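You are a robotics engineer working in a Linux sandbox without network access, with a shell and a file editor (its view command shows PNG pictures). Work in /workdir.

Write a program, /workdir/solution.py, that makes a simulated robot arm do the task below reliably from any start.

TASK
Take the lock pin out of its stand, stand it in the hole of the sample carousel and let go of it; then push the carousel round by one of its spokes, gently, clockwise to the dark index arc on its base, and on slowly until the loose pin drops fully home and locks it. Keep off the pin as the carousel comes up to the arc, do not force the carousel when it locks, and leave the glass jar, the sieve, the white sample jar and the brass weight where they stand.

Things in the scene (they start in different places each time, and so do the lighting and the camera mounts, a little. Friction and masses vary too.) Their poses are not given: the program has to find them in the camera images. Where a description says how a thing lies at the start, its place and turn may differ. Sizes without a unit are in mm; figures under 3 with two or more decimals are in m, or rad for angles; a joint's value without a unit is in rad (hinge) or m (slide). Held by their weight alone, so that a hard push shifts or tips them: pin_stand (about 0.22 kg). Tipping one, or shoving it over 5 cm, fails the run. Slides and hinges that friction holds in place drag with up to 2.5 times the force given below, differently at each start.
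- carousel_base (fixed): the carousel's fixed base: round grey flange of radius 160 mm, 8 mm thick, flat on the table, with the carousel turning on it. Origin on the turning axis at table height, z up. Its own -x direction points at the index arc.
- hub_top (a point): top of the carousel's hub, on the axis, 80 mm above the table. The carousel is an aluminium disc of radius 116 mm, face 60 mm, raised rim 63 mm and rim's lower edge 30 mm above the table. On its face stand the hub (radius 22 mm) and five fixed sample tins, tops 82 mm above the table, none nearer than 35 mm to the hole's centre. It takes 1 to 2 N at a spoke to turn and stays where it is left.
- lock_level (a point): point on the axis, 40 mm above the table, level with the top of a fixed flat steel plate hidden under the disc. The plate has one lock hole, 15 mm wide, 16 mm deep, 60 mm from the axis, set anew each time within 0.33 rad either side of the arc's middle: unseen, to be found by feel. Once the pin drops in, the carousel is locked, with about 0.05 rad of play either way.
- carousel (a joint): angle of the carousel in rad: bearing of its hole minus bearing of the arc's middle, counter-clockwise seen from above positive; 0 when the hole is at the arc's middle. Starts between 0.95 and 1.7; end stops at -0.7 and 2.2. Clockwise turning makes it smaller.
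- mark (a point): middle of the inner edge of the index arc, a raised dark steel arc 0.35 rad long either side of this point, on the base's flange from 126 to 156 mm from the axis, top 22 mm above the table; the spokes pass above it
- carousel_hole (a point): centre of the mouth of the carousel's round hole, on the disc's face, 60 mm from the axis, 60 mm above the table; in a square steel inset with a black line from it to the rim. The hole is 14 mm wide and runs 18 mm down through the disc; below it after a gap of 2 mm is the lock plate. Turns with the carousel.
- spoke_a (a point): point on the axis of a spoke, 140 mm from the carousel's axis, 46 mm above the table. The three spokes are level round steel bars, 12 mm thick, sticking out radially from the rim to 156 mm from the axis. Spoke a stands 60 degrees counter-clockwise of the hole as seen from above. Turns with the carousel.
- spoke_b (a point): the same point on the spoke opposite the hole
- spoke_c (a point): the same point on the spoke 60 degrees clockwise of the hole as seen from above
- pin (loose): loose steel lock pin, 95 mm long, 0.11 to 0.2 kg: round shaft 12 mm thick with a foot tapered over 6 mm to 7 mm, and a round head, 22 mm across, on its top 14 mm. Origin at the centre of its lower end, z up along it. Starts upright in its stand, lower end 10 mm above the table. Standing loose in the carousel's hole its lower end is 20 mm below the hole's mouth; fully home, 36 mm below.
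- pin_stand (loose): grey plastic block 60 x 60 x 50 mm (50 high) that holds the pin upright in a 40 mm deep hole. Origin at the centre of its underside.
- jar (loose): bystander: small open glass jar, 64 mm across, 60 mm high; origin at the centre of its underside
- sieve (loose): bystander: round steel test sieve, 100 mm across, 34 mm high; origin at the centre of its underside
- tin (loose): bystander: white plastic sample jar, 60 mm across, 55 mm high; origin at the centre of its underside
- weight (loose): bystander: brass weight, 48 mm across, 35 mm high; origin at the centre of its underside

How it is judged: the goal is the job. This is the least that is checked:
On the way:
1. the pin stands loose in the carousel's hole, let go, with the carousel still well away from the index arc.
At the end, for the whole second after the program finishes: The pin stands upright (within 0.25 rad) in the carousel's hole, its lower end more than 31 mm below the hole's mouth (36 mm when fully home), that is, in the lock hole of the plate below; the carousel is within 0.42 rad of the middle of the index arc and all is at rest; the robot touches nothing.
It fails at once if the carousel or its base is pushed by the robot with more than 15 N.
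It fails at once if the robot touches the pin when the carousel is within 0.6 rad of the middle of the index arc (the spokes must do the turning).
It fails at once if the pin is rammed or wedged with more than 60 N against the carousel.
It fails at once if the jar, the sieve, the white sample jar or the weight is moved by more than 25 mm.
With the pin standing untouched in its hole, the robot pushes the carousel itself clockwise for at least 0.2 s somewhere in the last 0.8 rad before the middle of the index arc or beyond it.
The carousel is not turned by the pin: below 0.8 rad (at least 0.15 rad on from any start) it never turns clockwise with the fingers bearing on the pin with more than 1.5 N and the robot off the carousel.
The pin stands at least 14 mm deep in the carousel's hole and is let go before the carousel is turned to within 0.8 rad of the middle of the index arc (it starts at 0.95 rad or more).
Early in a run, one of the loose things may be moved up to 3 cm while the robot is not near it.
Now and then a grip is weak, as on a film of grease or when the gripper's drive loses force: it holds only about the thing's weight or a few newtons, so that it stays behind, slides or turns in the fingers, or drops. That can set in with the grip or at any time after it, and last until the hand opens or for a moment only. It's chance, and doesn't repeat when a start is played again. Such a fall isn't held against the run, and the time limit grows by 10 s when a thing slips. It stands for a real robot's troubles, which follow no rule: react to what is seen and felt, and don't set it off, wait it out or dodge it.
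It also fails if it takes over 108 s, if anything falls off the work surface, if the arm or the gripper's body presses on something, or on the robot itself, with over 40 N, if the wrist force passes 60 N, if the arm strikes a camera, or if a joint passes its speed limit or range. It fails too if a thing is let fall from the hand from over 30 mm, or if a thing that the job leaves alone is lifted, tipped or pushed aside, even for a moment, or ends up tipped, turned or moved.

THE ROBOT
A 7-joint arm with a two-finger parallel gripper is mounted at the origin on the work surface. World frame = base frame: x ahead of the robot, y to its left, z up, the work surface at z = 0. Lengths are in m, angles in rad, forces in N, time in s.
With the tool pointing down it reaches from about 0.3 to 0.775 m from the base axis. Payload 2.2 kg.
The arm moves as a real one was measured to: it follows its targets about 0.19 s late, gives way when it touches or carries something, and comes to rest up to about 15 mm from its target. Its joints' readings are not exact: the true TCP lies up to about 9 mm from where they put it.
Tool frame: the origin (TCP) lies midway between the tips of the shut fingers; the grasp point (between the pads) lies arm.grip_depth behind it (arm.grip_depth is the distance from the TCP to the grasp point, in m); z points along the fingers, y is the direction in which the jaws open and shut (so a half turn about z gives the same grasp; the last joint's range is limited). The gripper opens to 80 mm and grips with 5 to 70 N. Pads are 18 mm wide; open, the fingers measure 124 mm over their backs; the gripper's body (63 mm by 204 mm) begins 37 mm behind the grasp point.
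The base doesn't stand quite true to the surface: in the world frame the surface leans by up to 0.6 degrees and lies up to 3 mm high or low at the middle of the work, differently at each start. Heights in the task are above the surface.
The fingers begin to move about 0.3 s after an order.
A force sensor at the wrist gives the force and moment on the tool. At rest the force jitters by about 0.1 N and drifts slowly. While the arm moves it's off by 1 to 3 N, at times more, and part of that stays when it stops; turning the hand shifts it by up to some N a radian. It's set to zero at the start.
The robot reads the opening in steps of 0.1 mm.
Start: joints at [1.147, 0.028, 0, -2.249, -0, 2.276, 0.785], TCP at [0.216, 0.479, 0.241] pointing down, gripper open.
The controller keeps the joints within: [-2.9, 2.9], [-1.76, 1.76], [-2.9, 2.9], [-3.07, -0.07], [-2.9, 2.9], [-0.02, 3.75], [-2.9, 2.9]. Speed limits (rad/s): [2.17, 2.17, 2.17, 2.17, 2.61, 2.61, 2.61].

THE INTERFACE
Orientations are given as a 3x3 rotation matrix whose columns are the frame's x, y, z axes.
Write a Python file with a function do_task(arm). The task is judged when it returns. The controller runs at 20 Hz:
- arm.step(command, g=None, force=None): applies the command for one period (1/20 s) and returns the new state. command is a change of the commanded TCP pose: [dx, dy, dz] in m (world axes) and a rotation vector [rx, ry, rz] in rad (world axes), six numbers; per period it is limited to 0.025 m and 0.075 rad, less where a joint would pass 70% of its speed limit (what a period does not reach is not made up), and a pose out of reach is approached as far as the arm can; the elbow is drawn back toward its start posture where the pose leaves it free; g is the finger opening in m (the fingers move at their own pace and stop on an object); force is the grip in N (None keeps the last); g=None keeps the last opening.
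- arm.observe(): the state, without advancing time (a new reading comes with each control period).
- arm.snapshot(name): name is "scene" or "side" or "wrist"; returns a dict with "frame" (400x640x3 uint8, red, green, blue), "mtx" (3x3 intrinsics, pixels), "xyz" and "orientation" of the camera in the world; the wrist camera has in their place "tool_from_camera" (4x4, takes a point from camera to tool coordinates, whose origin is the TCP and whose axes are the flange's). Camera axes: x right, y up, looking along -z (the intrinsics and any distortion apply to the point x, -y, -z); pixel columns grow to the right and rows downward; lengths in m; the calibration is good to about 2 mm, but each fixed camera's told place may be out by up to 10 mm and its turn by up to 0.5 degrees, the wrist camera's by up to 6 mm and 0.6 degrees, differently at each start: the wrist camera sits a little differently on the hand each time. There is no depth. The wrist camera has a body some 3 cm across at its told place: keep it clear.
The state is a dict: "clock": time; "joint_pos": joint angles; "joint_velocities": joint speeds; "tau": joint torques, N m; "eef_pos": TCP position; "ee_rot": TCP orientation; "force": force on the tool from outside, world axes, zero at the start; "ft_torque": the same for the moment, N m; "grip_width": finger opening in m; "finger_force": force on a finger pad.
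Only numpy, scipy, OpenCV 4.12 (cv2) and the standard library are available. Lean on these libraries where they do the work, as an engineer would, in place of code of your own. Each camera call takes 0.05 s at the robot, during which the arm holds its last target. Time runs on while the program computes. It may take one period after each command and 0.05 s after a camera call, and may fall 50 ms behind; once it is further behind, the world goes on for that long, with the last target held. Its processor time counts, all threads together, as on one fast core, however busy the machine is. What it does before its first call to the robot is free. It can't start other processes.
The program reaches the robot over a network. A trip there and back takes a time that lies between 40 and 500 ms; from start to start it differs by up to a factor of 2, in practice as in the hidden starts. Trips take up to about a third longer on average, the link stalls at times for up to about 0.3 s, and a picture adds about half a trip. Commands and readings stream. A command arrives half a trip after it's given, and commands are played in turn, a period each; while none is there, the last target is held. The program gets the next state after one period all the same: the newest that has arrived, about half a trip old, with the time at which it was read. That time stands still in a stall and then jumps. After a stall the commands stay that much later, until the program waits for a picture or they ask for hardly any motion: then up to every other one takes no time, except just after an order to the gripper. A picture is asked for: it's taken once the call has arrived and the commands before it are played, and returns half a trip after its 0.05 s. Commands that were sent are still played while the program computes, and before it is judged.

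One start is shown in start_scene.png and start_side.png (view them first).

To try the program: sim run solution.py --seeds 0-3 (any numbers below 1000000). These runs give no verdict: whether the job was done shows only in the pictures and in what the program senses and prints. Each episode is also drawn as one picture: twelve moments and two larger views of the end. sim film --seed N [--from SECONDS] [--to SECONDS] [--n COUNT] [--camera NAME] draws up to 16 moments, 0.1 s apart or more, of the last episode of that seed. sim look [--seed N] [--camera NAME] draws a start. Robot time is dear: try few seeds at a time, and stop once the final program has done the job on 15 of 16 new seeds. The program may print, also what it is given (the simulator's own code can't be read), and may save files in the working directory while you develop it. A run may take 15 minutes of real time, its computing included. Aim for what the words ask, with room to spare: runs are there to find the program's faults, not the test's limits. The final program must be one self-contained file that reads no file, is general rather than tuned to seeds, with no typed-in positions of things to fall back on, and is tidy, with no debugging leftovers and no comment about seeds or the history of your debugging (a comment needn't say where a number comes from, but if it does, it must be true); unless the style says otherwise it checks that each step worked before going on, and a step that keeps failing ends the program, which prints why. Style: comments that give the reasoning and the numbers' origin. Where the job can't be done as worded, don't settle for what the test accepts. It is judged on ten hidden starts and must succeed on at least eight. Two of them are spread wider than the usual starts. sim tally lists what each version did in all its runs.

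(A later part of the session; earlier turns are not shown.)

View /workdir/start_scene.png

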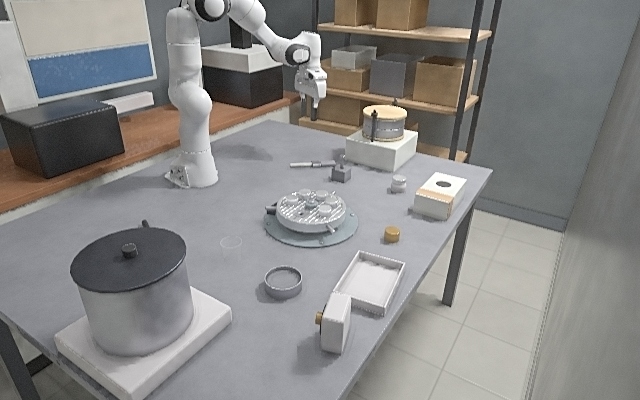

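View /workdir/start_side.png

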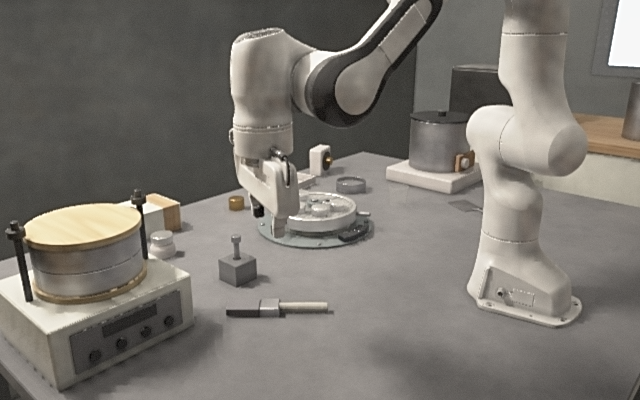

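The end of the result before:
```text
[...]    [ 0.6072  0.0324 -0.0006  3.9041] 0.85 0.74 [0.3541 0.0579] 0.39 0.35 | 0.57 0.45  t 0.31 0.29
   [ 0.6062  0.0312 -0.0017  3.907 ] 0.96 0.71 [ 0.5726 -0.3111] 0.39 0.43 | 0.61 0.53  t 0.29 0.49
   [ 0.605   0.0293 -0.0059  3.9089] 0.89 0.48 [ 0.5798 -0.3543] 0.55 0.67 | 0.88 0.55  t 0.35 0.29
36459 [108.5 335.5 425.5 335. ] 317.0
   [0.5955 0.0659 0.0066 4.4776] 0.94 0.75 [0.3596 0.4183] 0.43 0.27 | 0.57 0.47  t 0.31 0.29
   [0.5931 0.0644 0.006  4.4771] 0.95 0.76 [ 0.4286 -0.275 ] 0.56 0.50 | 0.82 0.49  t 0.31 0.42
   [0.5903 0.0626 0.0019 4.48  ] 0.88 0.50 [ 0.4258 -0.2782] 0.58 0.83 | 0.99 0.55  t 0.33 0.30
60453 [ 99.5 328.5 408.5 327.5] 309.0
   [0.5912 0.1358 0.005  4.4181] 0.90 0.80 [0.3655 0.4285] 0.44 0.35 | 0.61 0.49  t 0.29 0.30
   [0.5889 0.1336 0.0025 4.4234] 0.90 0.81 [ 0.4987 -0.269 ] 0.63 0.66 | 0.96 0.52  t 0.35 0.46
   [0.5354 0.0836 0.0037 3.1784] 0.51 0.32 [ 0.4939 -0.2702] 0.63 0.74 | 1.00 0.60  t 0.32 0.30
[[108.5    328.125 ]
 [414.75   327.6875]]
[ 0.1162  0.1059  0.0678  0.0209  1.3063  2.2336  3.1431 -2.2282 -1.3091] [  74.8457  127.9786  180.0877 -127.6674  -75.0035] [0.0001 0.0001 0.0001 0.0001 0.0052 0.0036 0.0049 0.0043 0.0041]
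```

```bash
cd /workdir; cat > v4.py <<'E'
import pickle,cv2,numpy as np
out,log=pickle.load(open(f'd/p2_75451.pkl','rb'))
ims=[]
for o in (out[4],out[5]):
    im=cv2.resize(o['frame'][...,::-1],None,fx=2,fy=2,interpolation=cv2.INTER_CUBIC)
    def pr(p):
        c=(np.array(p)-o['xyz'])@o['orientation']*[1,-1,-1];u=o['mtx']@c;return tuple((2*u[:2]/u[2]).astype(int))
    for y,col in((.5,(0,0,255)),(-.5,(0,0,255)),(.55,(0,255,0)),(-.55,(0,255,0))):
        for z in(0,.1,.2): cv2.line(im,pr([.35,y,z]),pr([.65,y,z]),col)
    ims.append(im)
cv2.imwrite('v0.png',np.vstack(ims))
E
python3 v4.py
```

View /workdir/v0.png

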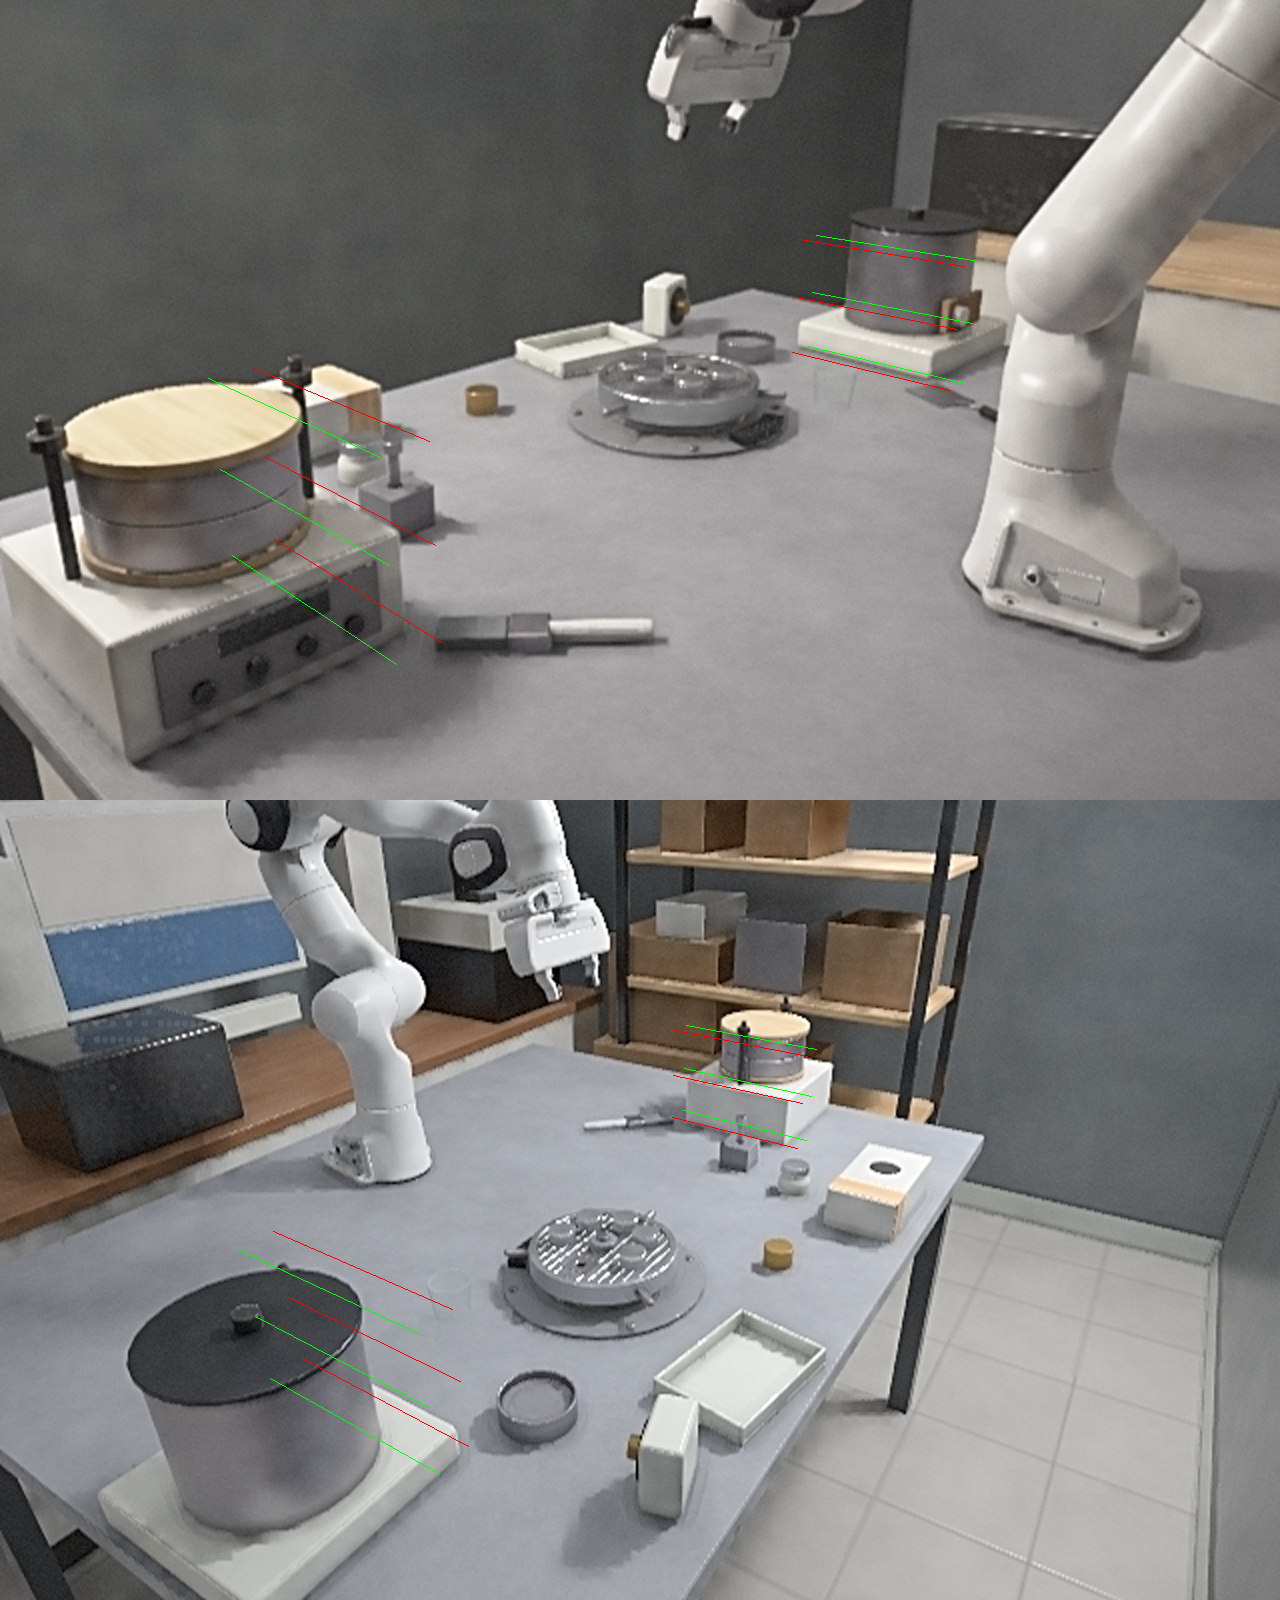

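```bash
cd /workdir; cat > mot.py <<'E'

DT = 0.05
DH = [(0, .333, 0), (0, 0, -np.pi / 2), (0, .316, np.pi / 2), (.0825, 0, np.pi / 2), (-.0825, .384, -np.pi / 2), (0, 0, np.pi / 2), (.088, 0, np.pi / 2)]
K_HAND = np.array([450.0] * 3 + [17.0] * 3)
K_JOINT = np.diag([29.0, 22, 36, 18, 25, 18, 7])
FRICTION = 0.9*np.array([0.85, 1.08, 0.6, 0.73, 0.55, 0.55, 0.27])

def turn(v):
    return Rotation.from_rotvec(v).as_matrix()

def pose_error(a, b):
    return np.r_[a[0] - b[0], Rotation.from_matrix(a[1] @ b[1].T).as_rotvec()]

def displaced(pose, d):
    return pose[0] + d[:3], turn(d[3:]) @ pose[1]

def hand(yaw=0.0, pitch=0.0):
    return Rotation.from_euler("yz", [-pitch, yaw]).as_matrix() @ np.diag([1.0, -1.0, -1.0])

def jacobians(q, tcp):
    t, axes, origins = np.eye(4), [], []
    for (a, d, alpha), angle in zip(DH, q):
        ca, sa, c, s = np.cos(alpha), np.sin(alpha), np.cos(angle), np.sin(angle)
        t = t @ [[c, -s, 0, a], [s * ca, c * ca, -sa, -d * sa], [s * sa, c * sa, ca, d * ca], [0, 0, 0, 1]]
        axes.append(t[:3, 2])
        origins.append(t[:3, 3])
    axes, origins = np.array(axes), np.array(origins)
    return [np.vstack([np.cross(axes, p - origins).T, axes.T]) for p in (tcp, origins[-1] + 0.107 * axes[-1])]

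class Robot:
    def __init__(self, arm):
        self.arm, self.state = arm, arm.observe()
        self.goal = self.aim = self.sent = self.pose
        self.trim, self.sliding = np.zeros(6), np.zeros(7)
        self.history = [(-9.0, self.goal, self.aim)]
        self.trip = 0.2
        self.mount_shift = np.zeros(3)
        self.forces=[]

    @property
    def pose(self):
        return np.array(self.state["eef_pos"]), np.array(self.state["ee_rot"])

    def past(self, age):
        t = self.state["clock"] - age
        return next(h for h in reversed(self.history) if h[0] <= t)[1:]

    def tick(self, goal=None, trim=True, **grip):
        self.state = self.arm.observe()
        self.goal = goal or self.goal
        lag = self.trip + 0.22
        if trim and self.state["clock"] > self.history[-1][0]:
            travel = pose_error(self.past(lag - 0.15)[0], self.past(lag + 0.15)[0]) / 0.3
            change = -pose_error(self.pose, self.past(lag)[1]) - self.trim
            speed, spin = np.linalg.norm(travel[:3]), np.linalg.norm(travel[3:])
            if speed < 0.08 and spin < 0.4:
                for part, rate, least in ((slice(0, 3), speed, 0.003), (slice(3, 6), spin, 0.02)):
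                    if rate > least:
                        change[part] -= travel[part] * (change[part] @ travel[part]) / rate ** 2
                self.trim = np.clip(self.trim + 0.12 * change, -np.repeat([0.02, 0.06], 3), np.repeat([0.02, 0.06], 3))
        aim = displaced(self.goal, self.trim)
        j, j_flange = jacobians(self.state["joint_pos"], self.state["eef_pos"])
        self.sliding = np.clip(self.sliding + np.linalg.pinv(j) @ pose_error(aim, self.aim) / 0.0015, -1, 1)
        lead = j @ np.linalg.solve(j_flange.T * K_HAND @ j_flange + K_JOINT, FRICTION * self.sliding)
        step = pose_error(displaced(aim, lead), self.sent)
        step /= max(1, np.linalg.norm(step[:3]) / 0.022, np.linalg.norm(step[3:]) / 0.065)
        self.aim, self.sent = aim, displaced(self.sent, step)
        self.history.append((self.state["clock"], self.goal, aim))
        self.state = self.arm.step(step, **grip)
        self.forces.append(np.array(self.state["force"]))

    def wait(self, seconds, **kw):
        for _ in range(round(seconds / DT)):
            self.tick(**kw)

    def move(self, pos, rot=None, speed=0.25, stop=None, **kw):
        start = self.goal
        d = pose_error((np.array(pos, float), start[1] if rot is None else rot), start)
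        cruise = max(np.linalg.norm(d[:3]) / speed, np.linalg.norm(d[3:]) / 0.9)
        ramp = np.clip(speed / 0.4, 0.2, 0.7)
        n = int((cruise + ramp) / DT) + 1
        k = np.arange(n) + 0.5
        profile = np.minimum(np.minimum(k, n - k) * DT / ramp, 1)
        for s in np.cumsum(profile) / profile.sum():
            self.tick(displaced(start, s * d), **kw)
            if stop and stop():
                return False
        return True

    def settle(self, tolerance=0.001, patience=3.0):
        good = 0
        for _ in range(round(patience / DT)):
            self.tick()
            e = pose_error(self.pose, self.goal)
            good = good + 1 if np.linalg.norm(e[:3]) < tolerance and np.linalg.norm(e[3:]) < 10 * tolerance else 0
            if good >= 4:
                break

    def look(self):
        shot = self.arm.snapshot("wrist")
        self.state = self.arm.observe()
        return View(shot, self.state, self.mount_shift)

def mount_shift(views, width):
    p = pads([v.frame for v in views]); v = views[0]
    def res(s):
        v.set_shift(s)
        a = v.project(v.tcp + np.array([[-.0088, -width / 2, 0], [-.0088, width / 2, 0], [.0065, -.048, 0], [.0065, .048, 0]]) @ v.tool.T)
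        return np.r_[a[:2, 0] - p[:, 0], a[2:, 1] - p[:, 1]]
    return least_squares(res, np.zeros(3), x_scale=1e-3).x

def stand_edges(x):
    return np.vstack(square(x[:3] + STAND_Z * UP, x[3], 20) + [circle(x[:3] + np.r_[x[4:6], .105], .011, 40)])
E
cat > rec.py <<'E'

import pickle as _pk, traceback as _tb
np.set_printoptions(precision=4,suppress=True,linewidth=170)
class _Rec:
    def __init__(s,arm): s.a=arm; s.grip_depth=arm.grip_depth; s.log=[]; s.shots=[]; s.notes=[]
    def observe(s): return s.a.observe()
    def step(s,c,**k):
        st=s.a.step(c,**k); r=_robots[-1]; s.log.append((r.goal,r.sent,r.trim.copy(),k,st)); return st
    def snapshot(s,n):
        d=s.a.snapshot(n); s.shots.append((d,s.a.observe(),_robots[-1].mount_shift.copy())); return d
_robots=[];_ri=Robot.__init__
def _init(s,a): _robots.append(s); _ri(s,a)
Robot.__init__=_init
_main=do_task
def do_task(arm):
    r=_Rec(arm)
    try: _main(r)
    except Exception: print(_tb.format_exc())
    tag='%05d'%(int(r.shots[0][0]['frame'].astype(np.int64).sum())%100000); print('TAG',tag)
    _pk.dump((r.log,r.shots),open(f'd/r_{tag}.pkl','wb'))
E
cat > m4.py <<'E'
def do_task(arm):
    r=Robot(arm)
    def rep(n): print(n,'%.1f'%r.state['clock'],pose_error(r.pose,r.goal)*1e3,r.state['force'],r.state['grip_width'],r.state['finger_force'])
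    r.look();t=r.state['clock'];r.look();r.trip=(r.state['clock']-t-.05)/1.5;print(r.trip)
    vs=[]
    for y in(.24,0,-.24):
        r.move([.48,y,.42],hand(0,.34),.3);r.wait(r.trip+.4);vs.append(r.look())
    r.mount_shift=mount_shift(vs,r.state['grip_width']);print(r.mount_shift)
    for v in vs:v.set_shift(r.mount_shift)
    (car,q,_),s=find_carousel(vs[1]);print(car,q,s)
    c=[]
    for v in (vs[0],vs[2]):
        grid,b,h,y=find_stand(v,car[2],*footprint(v,.05))
        tot=(b+.5*h)*(np.linalg.norm(grid[...,:2]-car[:2],axis=-1)>.18);k=np.unravel_index(tot.argmax(),tot.shape)
        c.append((tot[k],np.r_[grid[k]-STAND_Z*UP,y[k],0,0]))
    s,x=max(c,key=lambda a:a[0]);print(s,x)
    r.move(x[:3]+.17*UP,hand(),.3,g=.05);rep('over');r.settle(.002);rep('set')
    v=r.look()
    grid,b,h,y=find_stand(v,car[2],x[:2]-.09,x[:2]+.09);tot=b+.5*h;k=np.unravel_index(tot.argmax(),tot.shape)
    x,q,g=fit_edges(v,stand_edges,np.r_[grid[k]-STAND_Z*UP,y[k],0,0],[.005,.005,.005,.1,.002,.002],(8,6,4,2.5,2));print(x,q,tot[k],g[80:].mean())
    p=x[:3]+np.r_[x[4:6],0]
    r.move(p+.125*UP,speed=.06);r.settle();rep('pre');v=r.look()
    x,q,g=fit_edges(v,stand_edges,x,[.005,.005,.005,.1,.002,.002],(8,6,4,2.5,2));print(x,q,g[80:].mean())
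    r.move(p+.068*UP,speed=.04);rep('down');r.settle();rep('set');r.look()
    r.wait(1.2,g=0.,force=30,trim=False);rep('grip');r.look()
    r.move(p+.15*UP,speed=.04);rep('up');r.settle();rep('set');r.look()
    hole=car[:3]+HOLE_AT*radial(car[3])+FACE_Z*UP
    r.move(hole+.13*UP,speed=.15);r.settle();rep('hov');v=r.look()
    c2,q,_=fit_edges(v,carousel_edges,car,[.01,.01,.01,.05],(12,8,5,3,2));print(c2,q)
    hole=c2[:3]+HOLE_AT*radial(c2[3])+FACE_Z*UP
    for h in(.03,.008):
        r.move(hole+(.058+h)*UP,speed=.04);rep('h');r.settle();rep('set');v=r.look()
        c2,q,_=fit_edges(v,carousel_edges,c2,[.01,.01,.01,.05],(8,5,3,2));print(c2,q)
E
cat per.py mot.py m4.py rec.py > probe4.py; sim run probe4.py --seeds 0-1
```

```text
seed 0: ran (39.03 s, 0.72 s of it while the program computed)
  peaks (forces smoothed over 0.04 s; joint_speed as a share of its limit): {'wrist_N': 17.28, 'joint_speed': 0.28}
  printed:
    0.12226666666666668
    [ 0.0025 -0.0026  0.0018]
    [ 0.6127 -0.0655 -0.      4.0135] 0.9004524886877828 0.80464685
    1.0499737 [ 0.4342  0.3698 -0.      0.3142  0.      0.    ]
    over 11.2 [ -3.5698 -21.1379  11.2821  11.9294 -22.8383   4.9736] [ 3.9997 -3.8728 -0.4993] 0.04995 0.0
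    set 12.6 [ 1.2141 -0.1497  0.8966  3.7138  1.0699 -1.2472] [ 5.236  -4.6113  0.0863] 0.04995 0.0
    [ 0.4297  0.3651 -0.006   0.2869 -0.0032  0.0015] 0.775 0.6547422 0.925
    pre 15.1 [-0.2004  0.6744 -0.6077  1.9575  2.5205 -5.3965] [ 4.9901 -4.8476 -0.0028] 0.04995 0.0
    [ 0.4328  0.3659  0.002   0.281  -0.0037  0.0001] 0.775 0.825
    down 16.9 [ 0.5223 -0.3405 11.9417 -3.8459 -2.2704  3.6231] [ 5.233  -5.3197 -0.3263] 0.04995 0.0
    set 19.9 [ 1.7788  1.3408  5.2665  5.3232 -4.8689  4.6124] [ 5.4692 -5.6376 13.3657] 0.04995 0.0
    grip 21.4 [ 2.2956  0.3275  5.1618  6.3273 -3.8755 -1.3241] [ 5.0168 -6.2774 16.4336] 0.011211 29.997694781050086
    up 23.9 [ -2.6325  -1.2267 -34.6314  -3.2192   4.5069   5.0528] [ 5.2665 -4.9634 -2.2527] 0.011211 29.985295791411772
    set 26.8 [-0.4363 -0.028  -0.0048 -0.5523  1.0264  0.3322] [ 4.9847 -5.1957 -1.9517] 0.011211 29.985651690512896
    hov 32.8 [-0.1828  0.7231 -0.2644 -2.4507  2.1725 -0.4395] [ 4.8069 -4.8998 -1.2143] 0.011211 29.98523095040582
    [ 0.6085 -0.0694  0.0031  4.0137] 0.7346938775510204
    h 34.4 [ 0.8009  0.9471  8.8242  5.2441 -1.4432 -3.8158] [ 4.9744 -5.177  -1.9175] 0.011211 29.985474518034607
    set 35.5 [ 0.2331 -0.2884  0.2172 -2.865   0.2317  2.7833] [ 5.1125 -5.0898 -1.9009] 0.011211 29.985255083302036
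    [ 0.6084 -0.0688  0.0031  4.0169] 0.6880733944954128
    h 36.5 [-0.5331  1.1051  9.9195  1.7753 -1.053  -0.7251] [ 5.6432 -4.8704 -1.9065] 0.011211 29.985407679341733
    set 37.4 [-0.3604  0.5076 -0.0581  2.0354 -0.1382 -1.6916] [ 5.3137 -4.866  -1.3009] 0.011211 29.98554734280333
    [ 0.6087 -0.0692  0.0036  4.0203] 0.7613636363636364
    TAG 58222
seed 1: ran (34.09 s, 0.63 s of it while the program computed)
  peaks (forces smoothed over 0.04 s; joint_speed as a share of its limit): {'wrist_N': 2.04, 'joint_speed': 0.36}
  printed:
    0.16113333333333338
    [0.0017 0.0035 0.0007]
    [ 0.576  -0.0013 -0.0028  4.9505] 0.9366515837104072 0.809993
    1.0708826 [ 0.5501 -0.3105 -0.0028  1.3614  0.      0.    ]
    over 10.4 [-12.0188   9.9732  24.983    2.4497 -34.0341  -0.7541] [-3.8283 -0.64   -0.2748] 0.04995 0.0
    set 11.3 [ 1.401  -0.262  -0.2749 -8.7342  1.956   2.6242] [-4.4465 -0.2154  0.0241] 0.04995 0.0
    [ 0.5483 -0.3053 -0.001   1.3147 -0.0005  0.0012] 0.65 0.67259824 0.675
    pre 15.6 [-0.6705 -0.9769 -0.7859  3.3677 -2.0532 -2.253 ] [-4.8372 -0.4167 -0.2733] 0.04995 0.0
    [ 0.548  -0.3045 -0.0009  1.3141 -0.0006  0.0007] 0.625 0.55
    down 17.6 [-0.8752  0.308  11.7945  2.8406  0.603   0.927 ] [-4.7016  0.1697 -0.2149] 0.04995 0.0
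    set 18.1 [ 0.4003 -0.3892  0.3264  1.9146  0.1112 -2.7422] [-4.6206  0.0366  0.0101] 0.04995 0.0
    grip 19.6 [ 0.8276 -0.6534  0.5435  0.7947 -1.8441 -4.9116] [-4.7369 -0.7326 -0.3433] 0.011211 29.965659440495074
    up 22.1 [ -0.5674  -0.2312 -14.1678  -0.0066   0.2846  -4.1632] [-4.4518  0.0964 -2.0788] 0.011211 29.963873983360827
    set 24.2 [ 0.3964 -0.2138 -0.5967 -0.042  -0.4244 -0.9979] [-4.7336  0.1494 -1.6902] 0.011211 29.964538025669754
    hov 28.2 [ 0.2973  0.2303  0.037  -3.0945  2.6372  1.2301] [-4.3986  0.0169 -1.7397] 0.011211 29.964327639900148
    [ 0.5712 -0.003  -0.0008  4.9677] 0.7010869565217391
    h 29.7 [ 0.5874 -0.6233 10.2944 -0.8367  0.5296 -0.4996] [-4.6912 -0.0923 -1.5991] 0.011211 29.964175787754357
    set 30.2 [ 0.0956  0.5209 -0.4036 -1.6418  0.7898  1.0488] [-4.7263 -0.1511 -1.6006] 0.011211 29.964218116365373
    [ 0.5715 -0.0023  0.0011  4.9636] 0.723404255319149
    h 31.3 [-0.5094 -0.1984 11.9312 -1.53   -1.145  -0.2954] [-4.5685 -0.3678 -1.3271] 0.011211 29.96431154664606
    set 32.3 [-0.027  -0.6924  0.4072 -0.3932 -0.6598 -1.3076] [-4.8909 -0.0948 -1.5527] 0.011211 29.964075512252748
    [ 0.5712 -0.002   0.0001  4.9775] 0.5429864253393665
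    TAG 70556
seed 0 drawn, picture: /workdir/pics/film_14_0.png
seed 1 drawn, picture: /workdir/pics/film_14_1.png
2 run
```

```bash
cd /workdir; sim film --seed 0 --from 16.5 --to 24 --n 6 --camera side; cat > sh.py <<'E'
import pickle,sys,cv2,numpy as np
ims=[]
for t in sys.argv[2:]:
    log,shots=pickle.load(open(f'd/r_{t}.pkl','rb'))
    for i,(d,s,_) in enumerate(shots):
        if i>=int(sys.argv[1]):
            im=d['frame'][...,::-1].copy();cv2.putText(im,'%s #%d %.1f'%(t,i,s['clock']),(5,15),0,.5,(0,255,255));ims.append(im)
while len(ims)%3: ims.append(ims[0]*0)
cv2.imwrite('v0.png',np.vstack([np.hstack(ims[i:i+3]) for i in range(0,len(ims),3)]))
E
python3 sh.py 5 58222 70556; ls -t pics | head -1
```

View /workdir/v0.png

```text
picture: /workdir/pics/part_0_0.png
part_0_0.png
```

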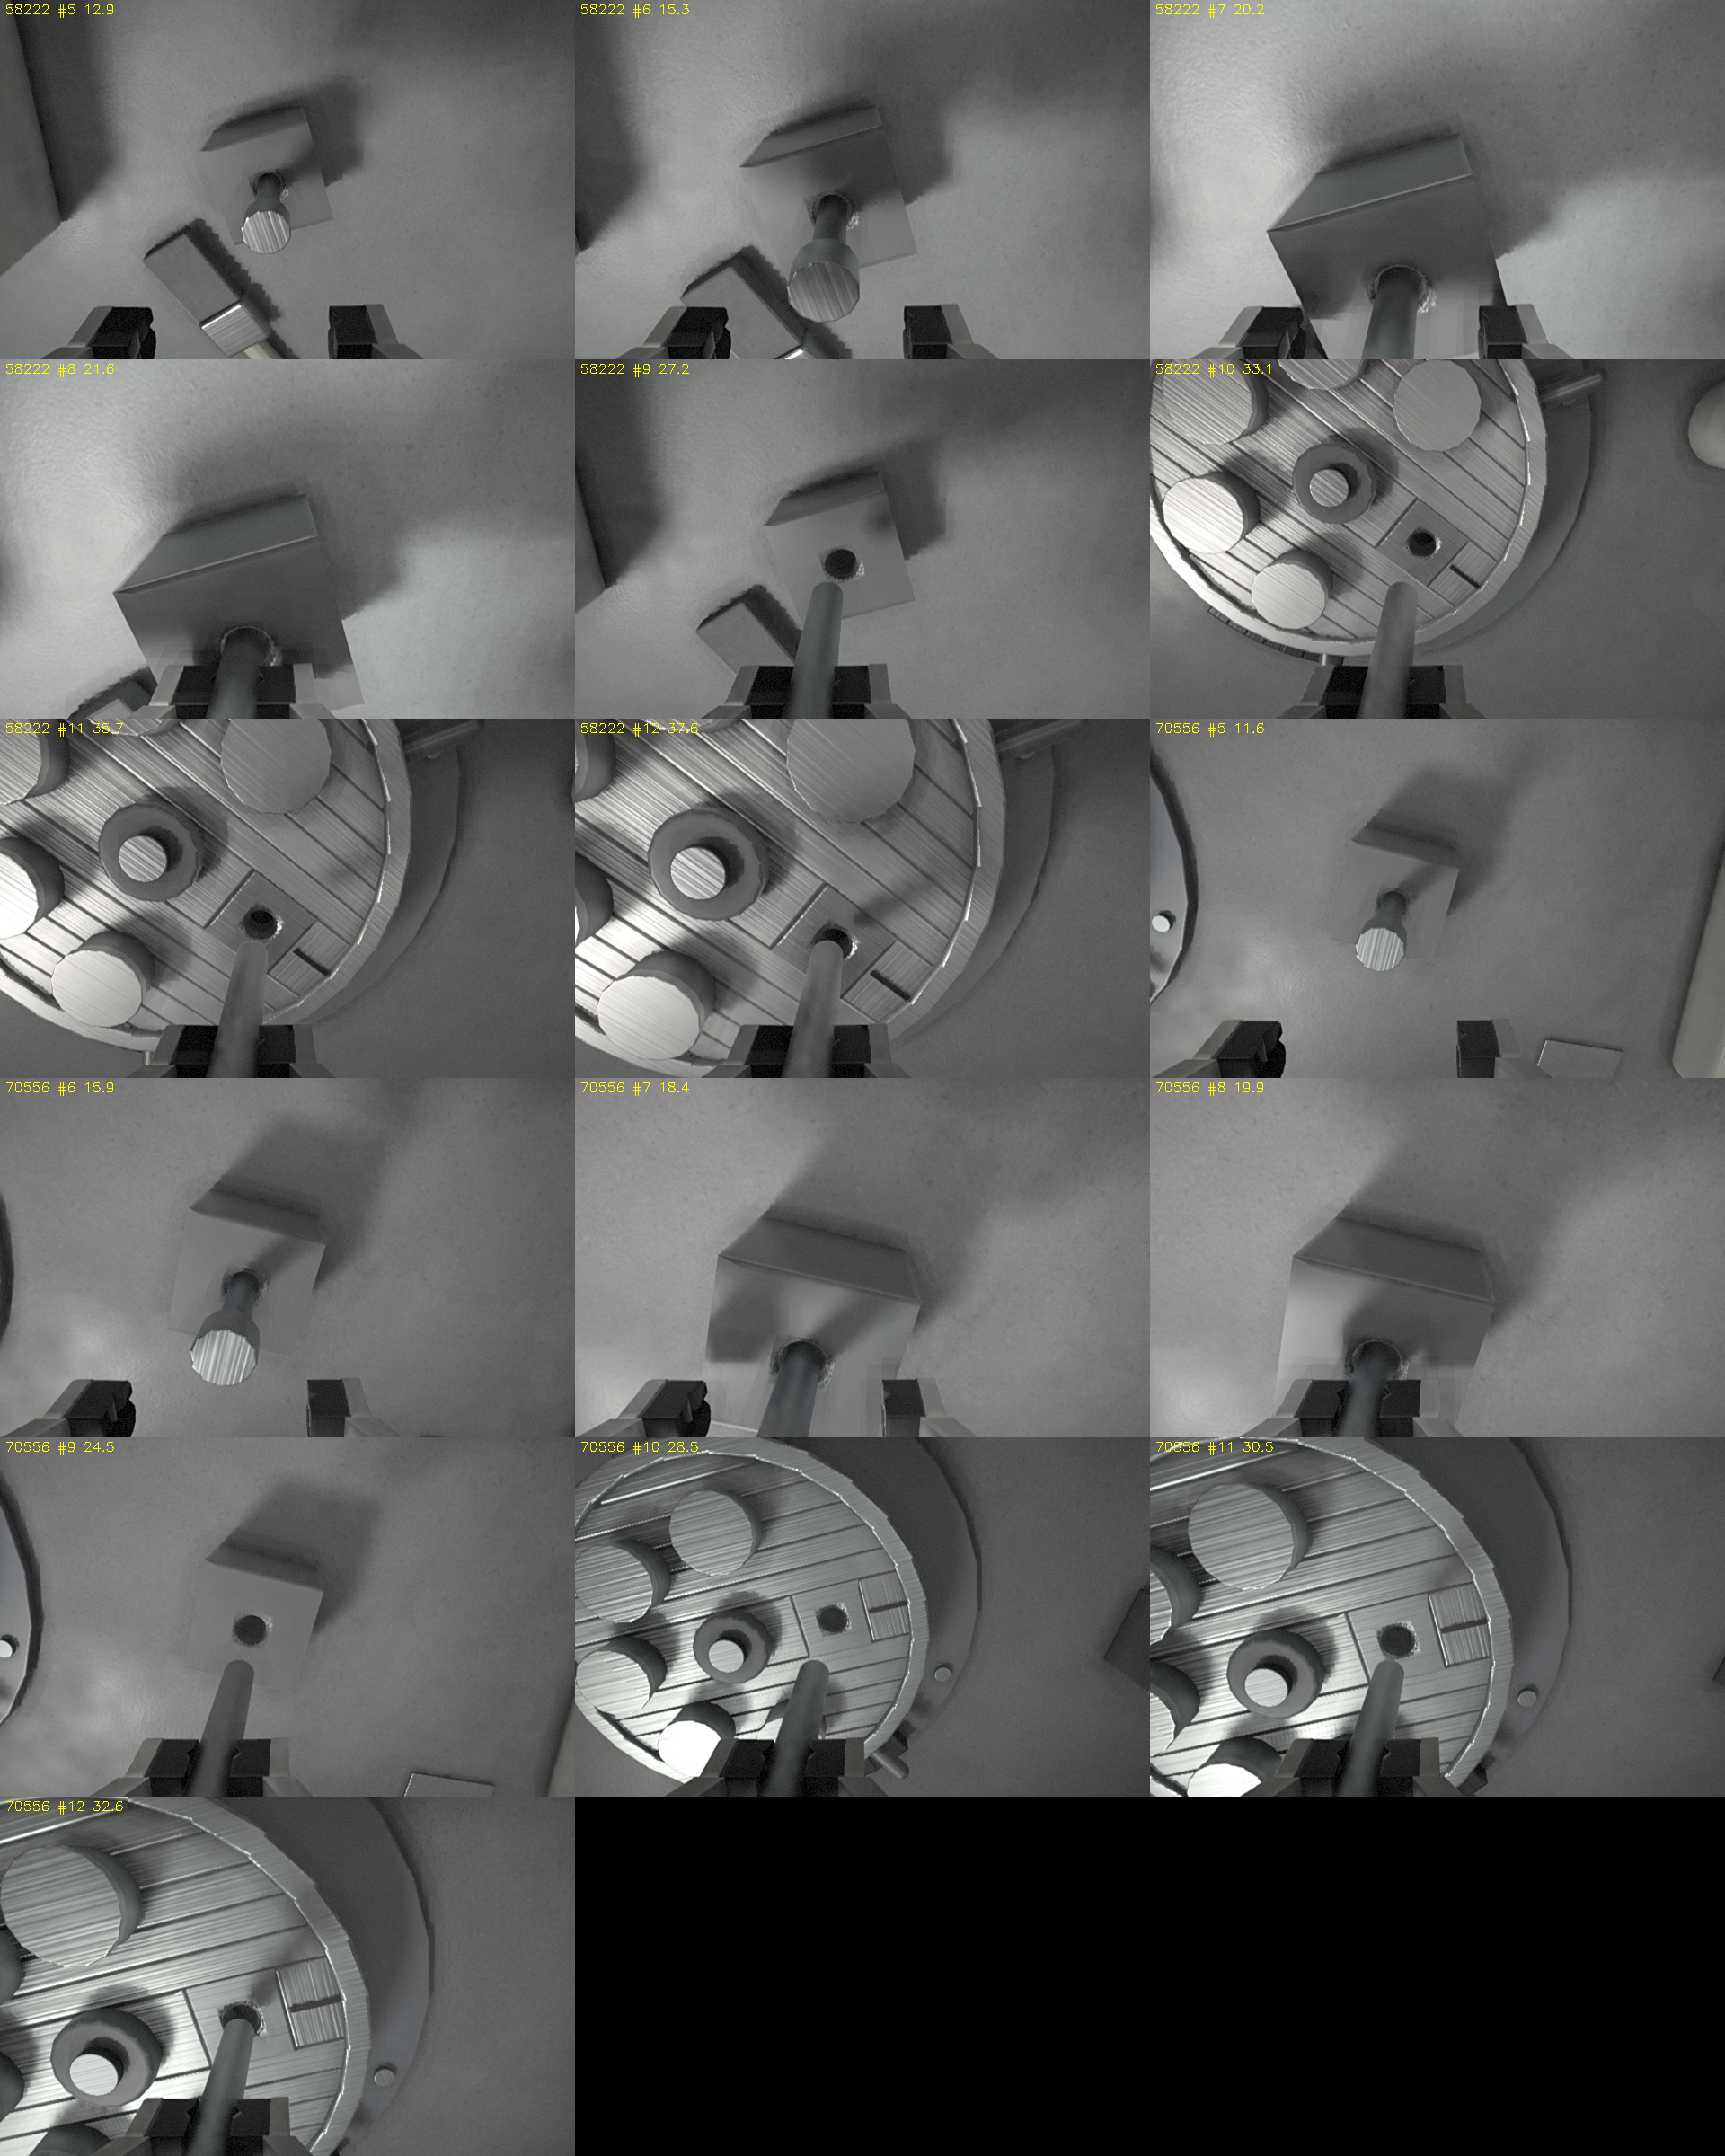

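```bash
cd /workdir; cat > lg.py <<'E'
import pickle,sys,numpy as np
np.set_printoptions(precision=2,suppress=True,linewidth=200,floatmode='fixed')
log,shots=pickle.load(open(f'd/r_{sys.argv[1]}.pkl','rb'))
a,b,k=float(sys.argv[2]),float(sys.argv[3]),int(sys.argv[4])
for g,sent,trim,kw,s in [l for l in log if a<l[4]['clock']<b][::k]:
    print('%.2f'%s['clock'],s['eef_pos']*1e3,(s['eef_pos']-g[0])*1e3,s['force'],s['ft_torque'],'%.1f %.1f'%(s['grip_width']*1e3,s['finger_force']))
E
python3 lg.py 58222 16 25 4; python3 lg.py 70556 19.5 23.5 3
```

View /workdir/pics/part_0_0.png

```text
16.03 [426.34 365.81 108.24] [-0.20 -0.86 14.74] [ 5.48 -4.87  0.15] [-0.13 -0.21 -0.06] 50.0 0.0
16.23 [425.76 365.64  99.47] [-0.78 -1.03 13.84] [ 5.05 -4.82 -0.06] [-0.14 -0.19 -0.05] 50.0 0.0
16.40 [425.55 365.28  92.80] [-1.00 -1.38 15.03] [ 4.34 -5.25  0.04] [-0.15 -0.18 -0.04] 50.0 0.0
16.63 [426.47 365.80  84.20] [-0.07 -0.87 14.29] [ 4.99 -4.52 -0.29] [-0.13 -0.18 -0.05] 50.0 0.0
16.83 [426.97 366.24  77.82] [ 0.42 -0.43 14.79] [ 5.24 -4.65 -0.03] [-0.13 -0.21 -0.07] 50.0 0.0
17.03 [427.03 366.36  70.45] [ 0.48 -0.31  8.40] [ 4.92 -4.96  0.76] [-0.13 -0.20 -0.05] 50.0 0.0
17.23 [428.43 367.98  67.85] [1.89 1.31 5.81] [ 5.20 -5.17  2.25] [-0.20 -0.24 -0.06] 50.0 0.0
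17.43 [428.20 368.33  67.86] [1.65 1.67 5.82] [ 5.01 -5.63  2.92] [-0.25 -0.21 -0.04] 50.0 0.0
17.64 [428.04 368.53  67.88] [1.49 1.87 5.83] [ 5.03 -5.79  3.67] [-0.27 -0.23 -0.05] 50.0 0.0
17.84 [428.18 368.52  67.88] [1.64 1.85 5.83] [ 4.89 -5.27  3.51] [-0.25 -0.22 -0.04] 50.0 0.0
18.03 [428.29 368.61  67.78] [1.75 1.95 5.74] [ 5.13 -5.47  5.32] [-0.30 -0.25 -0.05] 50.0 0.0
18.23 [428.43 368.56  67.70] [1.89 1.90 5.65] [ 5.08 -5.69  6.15] [-0.30 -0.25 -0.07] 50.0 0.0
18.44 [428.56 368.38  67.62] [2.02 1.71 5.57] [ 5.23 -5.63  7.16] [-0.33 -0.26 -0.07] 50.0 0.0
18.63 [428.59 368.26  67.57] [2.05 1.59 5.52] [ 5.32 -5.68  7.92] [-0.33 -0.28 -0.06] 50.0 0.0
18.84 [428.58 368.16  67.51] [2.04 1.49 5.47] [ 5.21 -5.62  8.79] [-0.32 -0.29 -0.06] 50.0 0.0
19.04 [428.55 368.12  67.48] [2.00 1.45 5.43] [ 5.35 -5.82  9.70] [-0.34 -0.31 -0.08] 50.0 0.0
19.23 [428.51 368.07  67.44] [1.96 1.40 5.39] [ 5.35 -5.36 10.65] [-0.35 -0.31 -0.08] 50.0 0.0
19.44 [428.45 368.05  67.40] [1.90 1.38 5.35] [ 5.34 -5.52 11.26] [-0.34 -0.31 -0.05] 50.0 0.0
19.63 [428.42 368.01  67.37] [1.87 1.35 5.33] [ 5.50 -5.44 12.09] [-0.36 -0.32 -0.06] 50.0 0.0
19.84 [428.39 367.96  67.32] [1.84 1.29 5.28] [ 5.46 -5.60 12.86] [-0.37 -0.35 -0.06] 50.0 0.0
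20.30 [428.35 367.89  67.28] [1.81 1.22 5.23] [ 5.57 -5.58 14.41] [-0.38 -0.36 -0.05] 50.0 0.0
20.50 [428.37 367.87  67.29] [1.83 1.20 5.24] [ 5.68 -5.63 14.30] [-0.39 -0.36 -0.06] 50.0 0.0
20.70 [428.40 367.84  67.29] [1.86 1.18 5.24] [ 5.70 -5.54 14.21] [-0.39 -0.36 -0.06] 45.3 0.0
20.91 [428.42 367.80  67.28] [1.88 1.13 5.23] [ 5.61 -5.56 14.28] [-0.39 -0.36 -0.06] 25.2 0.0
21.10 [428.84 366.99  67.21] [2.29 0.32 5.16] [ 5.09 -6.39 16.27] [-0.59 -0.24 -0.05] 11.2 30.0
21.31 [428.84 366.97  67.20] [2.30 0.31 5.15] [ 4.91 -6.39 16.30] [-0.55 -0.24 -0.06] 11.2 30.0
21.73 [428.82 366.99  67.19] [2.28 0.32 4.17] [ 5.04 -6.34 16.47] [-0.55 -0.21 -0.06] 11.2 30.0
21.92 [428.83 367.00  67.21] [ 2.28  0.33 -2.65] [ 4.94 -6.32 16.64] [-0.54 -0.22 -0.06] 11.2 30.0
22.12 [428.57 366.99  67.41] [  2.02   0.32 -10.26] [ 7.09 -4.81 10.35] [-0.15 -0.77 -0.04] 11.2 30.0
22.32 [427.87 366.69  67.60] [  1.32   0.03 -17.88] [ 8.10 -3.49  5.41] [ 0.12 -1.02 -0.05] 11.2 30.0
22.52 [426.18 365.97  67.81] [ -0.36  -0.70 -25.47] [ 7.95 -3.30  0.99] [ 0.17 -0.93 -0.05] 11.2 30.0
22.72 [422.73 364.35  68.04] [ -3.81  -2.32 -33.05] [ 6.44 -4.39 -2.32] [ 0.03 -0.51 -0.04] 11.2 30.0
22.92 [419.67 362.92  70.49] [ -6.88  -3.75 -38.42] [ 5.74 -4.26 -2.34] [-0.03 -0.44 -0.05] 11.2 30.0
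23.12 [419.94 363.23  78.39] [ -6.61  -3.43 -38.32] [ 4.78 -4.70 -1.92] [-0.14 -0.23 -0.04] 11.2 30.0
23.32 [421.33 364.30  87.86] [ -5.21  -2.36 -36.66] [ 5.10 -4.62 -1.95] [-0.14 -0.21 -0.05] 11.2 30.0
23.52 [421.65 364.48  94.51] [ -4.89  -2.19 -37.83] [ 4.53 -4.99 -2.42] [-0.30 -0.12 -0.05] 11.2 30.0
23.72 [422.20 364.52 101.02] [ -4.34  -2.15 -39.12] [ 3.99 -5.66 -2.12] [-0.32 -0.04 -0.05] 11.2 30.0
23.92 [423.91 365.44 109.42] [ -2.63  -1.23 -34.63] [ 5.27 -4.96 -2.25] [-0.12 -0.20 -0.06] 11.2 30.0
24.12 [425.26 365.81 117.38] [ -1.29  -0.85 -26.67] [ 5.26 -4.56 -1.66] [-0.15 -0.21 -0.05] 11.2 30.0
24.32 [426.66 366.11 119.69] [  0.12  -0.55 -24.35] [ 5.24 -4.98 -1.59] [-0.15 -0.20 -0.05] 11.2 30.0
24.52 [426.85 365.85 119.70] [  0.30  -0.81 -24.34] [ 5.15 -5.09 -1.57] [-0.15 -0.20 -0.06] 11.2 30.0
24.73 [426.91 366.17 121.08] [  0.37  -0.50 -22.96] [ 4.22 -4.76 -1.98] [-0.15 -0.19 -0.04] 11.2 30.0
24.92 [427.67 366.88 128.08] [  1.12   0.22 -15.97] [ 5.07 -4.75 -1.89] [-0.13 -0.20 -0.07] 11.2 30.0
19.51 [ 548.72 -304.67   67.53] [ 0.84 -0.63  0.54] [-4.71 -0.69 -0.30] [-0.11  0.04 -0.03] 11.2 30.0
19.97 [ 548.72 -304.68   67.55] [ 0.84 -0.65 -0.44] [-4.74 -0.62 -0.31] [-0.09  0.03 -0.04] 11.2 30.0
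20.12 [ 548.71 -304.67   67.53] [ 0.83 -0.64 -5.46] [-4.82 -0.67 -0.32] [-0.12  0.02 -0.02] 11.2 30.0
20.27 [ 548.68 -304.77   67.60] [  0.80  -0.73 -11.40] [-4.61 -0.08 -1.04] [ 0.04 -0.02 -0.04] 11.2 30.0
20.42 [ 548.49 -304.83   68.11] [  0.61  -0.80 -16.89] [-4.57 -0.04 -2.34] [-0.01  0.01 -0.02] 11.2 30.0
20.57 [ 548.61 -305.00   71.71] [  0.73  -0.97 -19.29] [-4.56 -0.66 -1.94] [-0.04  0.02 -0.01] 11.2 30.0
20.72 [ 548.87 -305.10   78.16] [  0.99  -1.07 -18.83] [-4.72 -0.55 -1.32] [-0.02  0.00 -0.03] 11.2 30.0
20.87 [ 549.02 -304.81   85.17] [  1.14  -0.78 -17.82] [-4.90 -0.76 -2.25] [-0.01  0.04 -0.02] 11.2 30.0
21.02 [ 549.02 -304.14   91.48] [  1.14  -0.11 -17.51] [-4.39 -0.22 -1.64] [ 0.00  0.01 -0.02] 11.2 30.0
21.17 [ 548.93 -303.58   97.39] [  1.05   0.46 -17.61] [-4.41 -0.35 -2.38] [-0.01  0.02 -0.03] 11.2 30.0
21.32 [ 548.73 -303.28  103.04] [  0.85   0.75 -17.95] [-4.95 -0.24 -1.82] [-0.01  0.01 -0.02] 11.2 30.0
21.48 [ 548.49 -303.34  109.14] [  0.60   0.70 -17.85] [-4.75 -0.04 -1.77] [-0.02  0.01 -0.03] 11.2 30.0
21.62 [ 548.15 -303.80  114.83] [  0.27   0.23 -18.16] [-4.91 -0.47 -1.85] [-0.02 -0.00 -0.03] 11.2 30.0
21.77 [ 547.75 -304.36  120.88] [ -0.13  -0.33 -18.11] [-4.41 -0.32 -1.64] [-0.03  0.02 -0.03] 11.2 30.0
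21.93 [ 547.48 -304.55  127.23] [ -0.40  -0.51 -17.76] [-5.13 -0.54 -2.06] [-0.03  0.01 -0.03] 11.2 30.0
22.07 [ 547.35 -304.37  132.84] [ -0.53  -0.33 -15.90] [-3.91 -0.25 -1.87] [-0.01  0.01 -0.01] 11.2 30.0
22.22 [ 547.20 -304.01  138.72] [ -0.68   0.03 -10.27] [-4.43 -0.19 -1.63] [-0.02  0.01 -0.01] 11.2 30.0
22.37 [ 547.13 -303.57  143.78] [-0.75  0.47 -5.21] [-4.93 -0.09 -1.46] [-0.02  0.00 -0.02] 11.2 30.0
22.52 [ 547.25 -303.18  145.87] [-0.63  0.85 -3.12] [-4.76 -0.34 -1.40] [-0.01  0.02 -0.01] 11.2 30.0
22.67 [ 547.24 -302.85  145.80] [-0.64  1.18 -3.19] [-4.76 -0.14 -1.61] [-0.03  0.01 -0.02] 11.2 30.0
22.82 [ 547.19 -302.81  145.82] [-0.69  1.22 -3.17] [-4.66 -0.14 -1.60] [-0.02 -0.00 -0.03] 11.2 30.0
22.97 [ 547.25 -303.09  146.17] [-0.63  0.94 -2.83] [-4.69  0.17 -1.50] [-0.02  0.02 -0.02] 11.2 30.0
23.12 [ 547.43 -303.52  146.66] [-0.45  0.52 -2.33] [-4.87  0.14 -1.62] [-0.02 -0.00 -0.01] 11.2 30.0
23.27 [ 547.73 -303.75  147.13] [-0.15  0.29 -1.86] [-4.67  0.14 -1.58] [-0.04  0.01 -0.02] 11.2 30.0
23.42 [ 547.97 -303.89  147.48] [ 0.09  0.15 -1.52] [-4.63  0.02 -1.58] [-0.03  0.00 -0.04] 11.2 30.0
```

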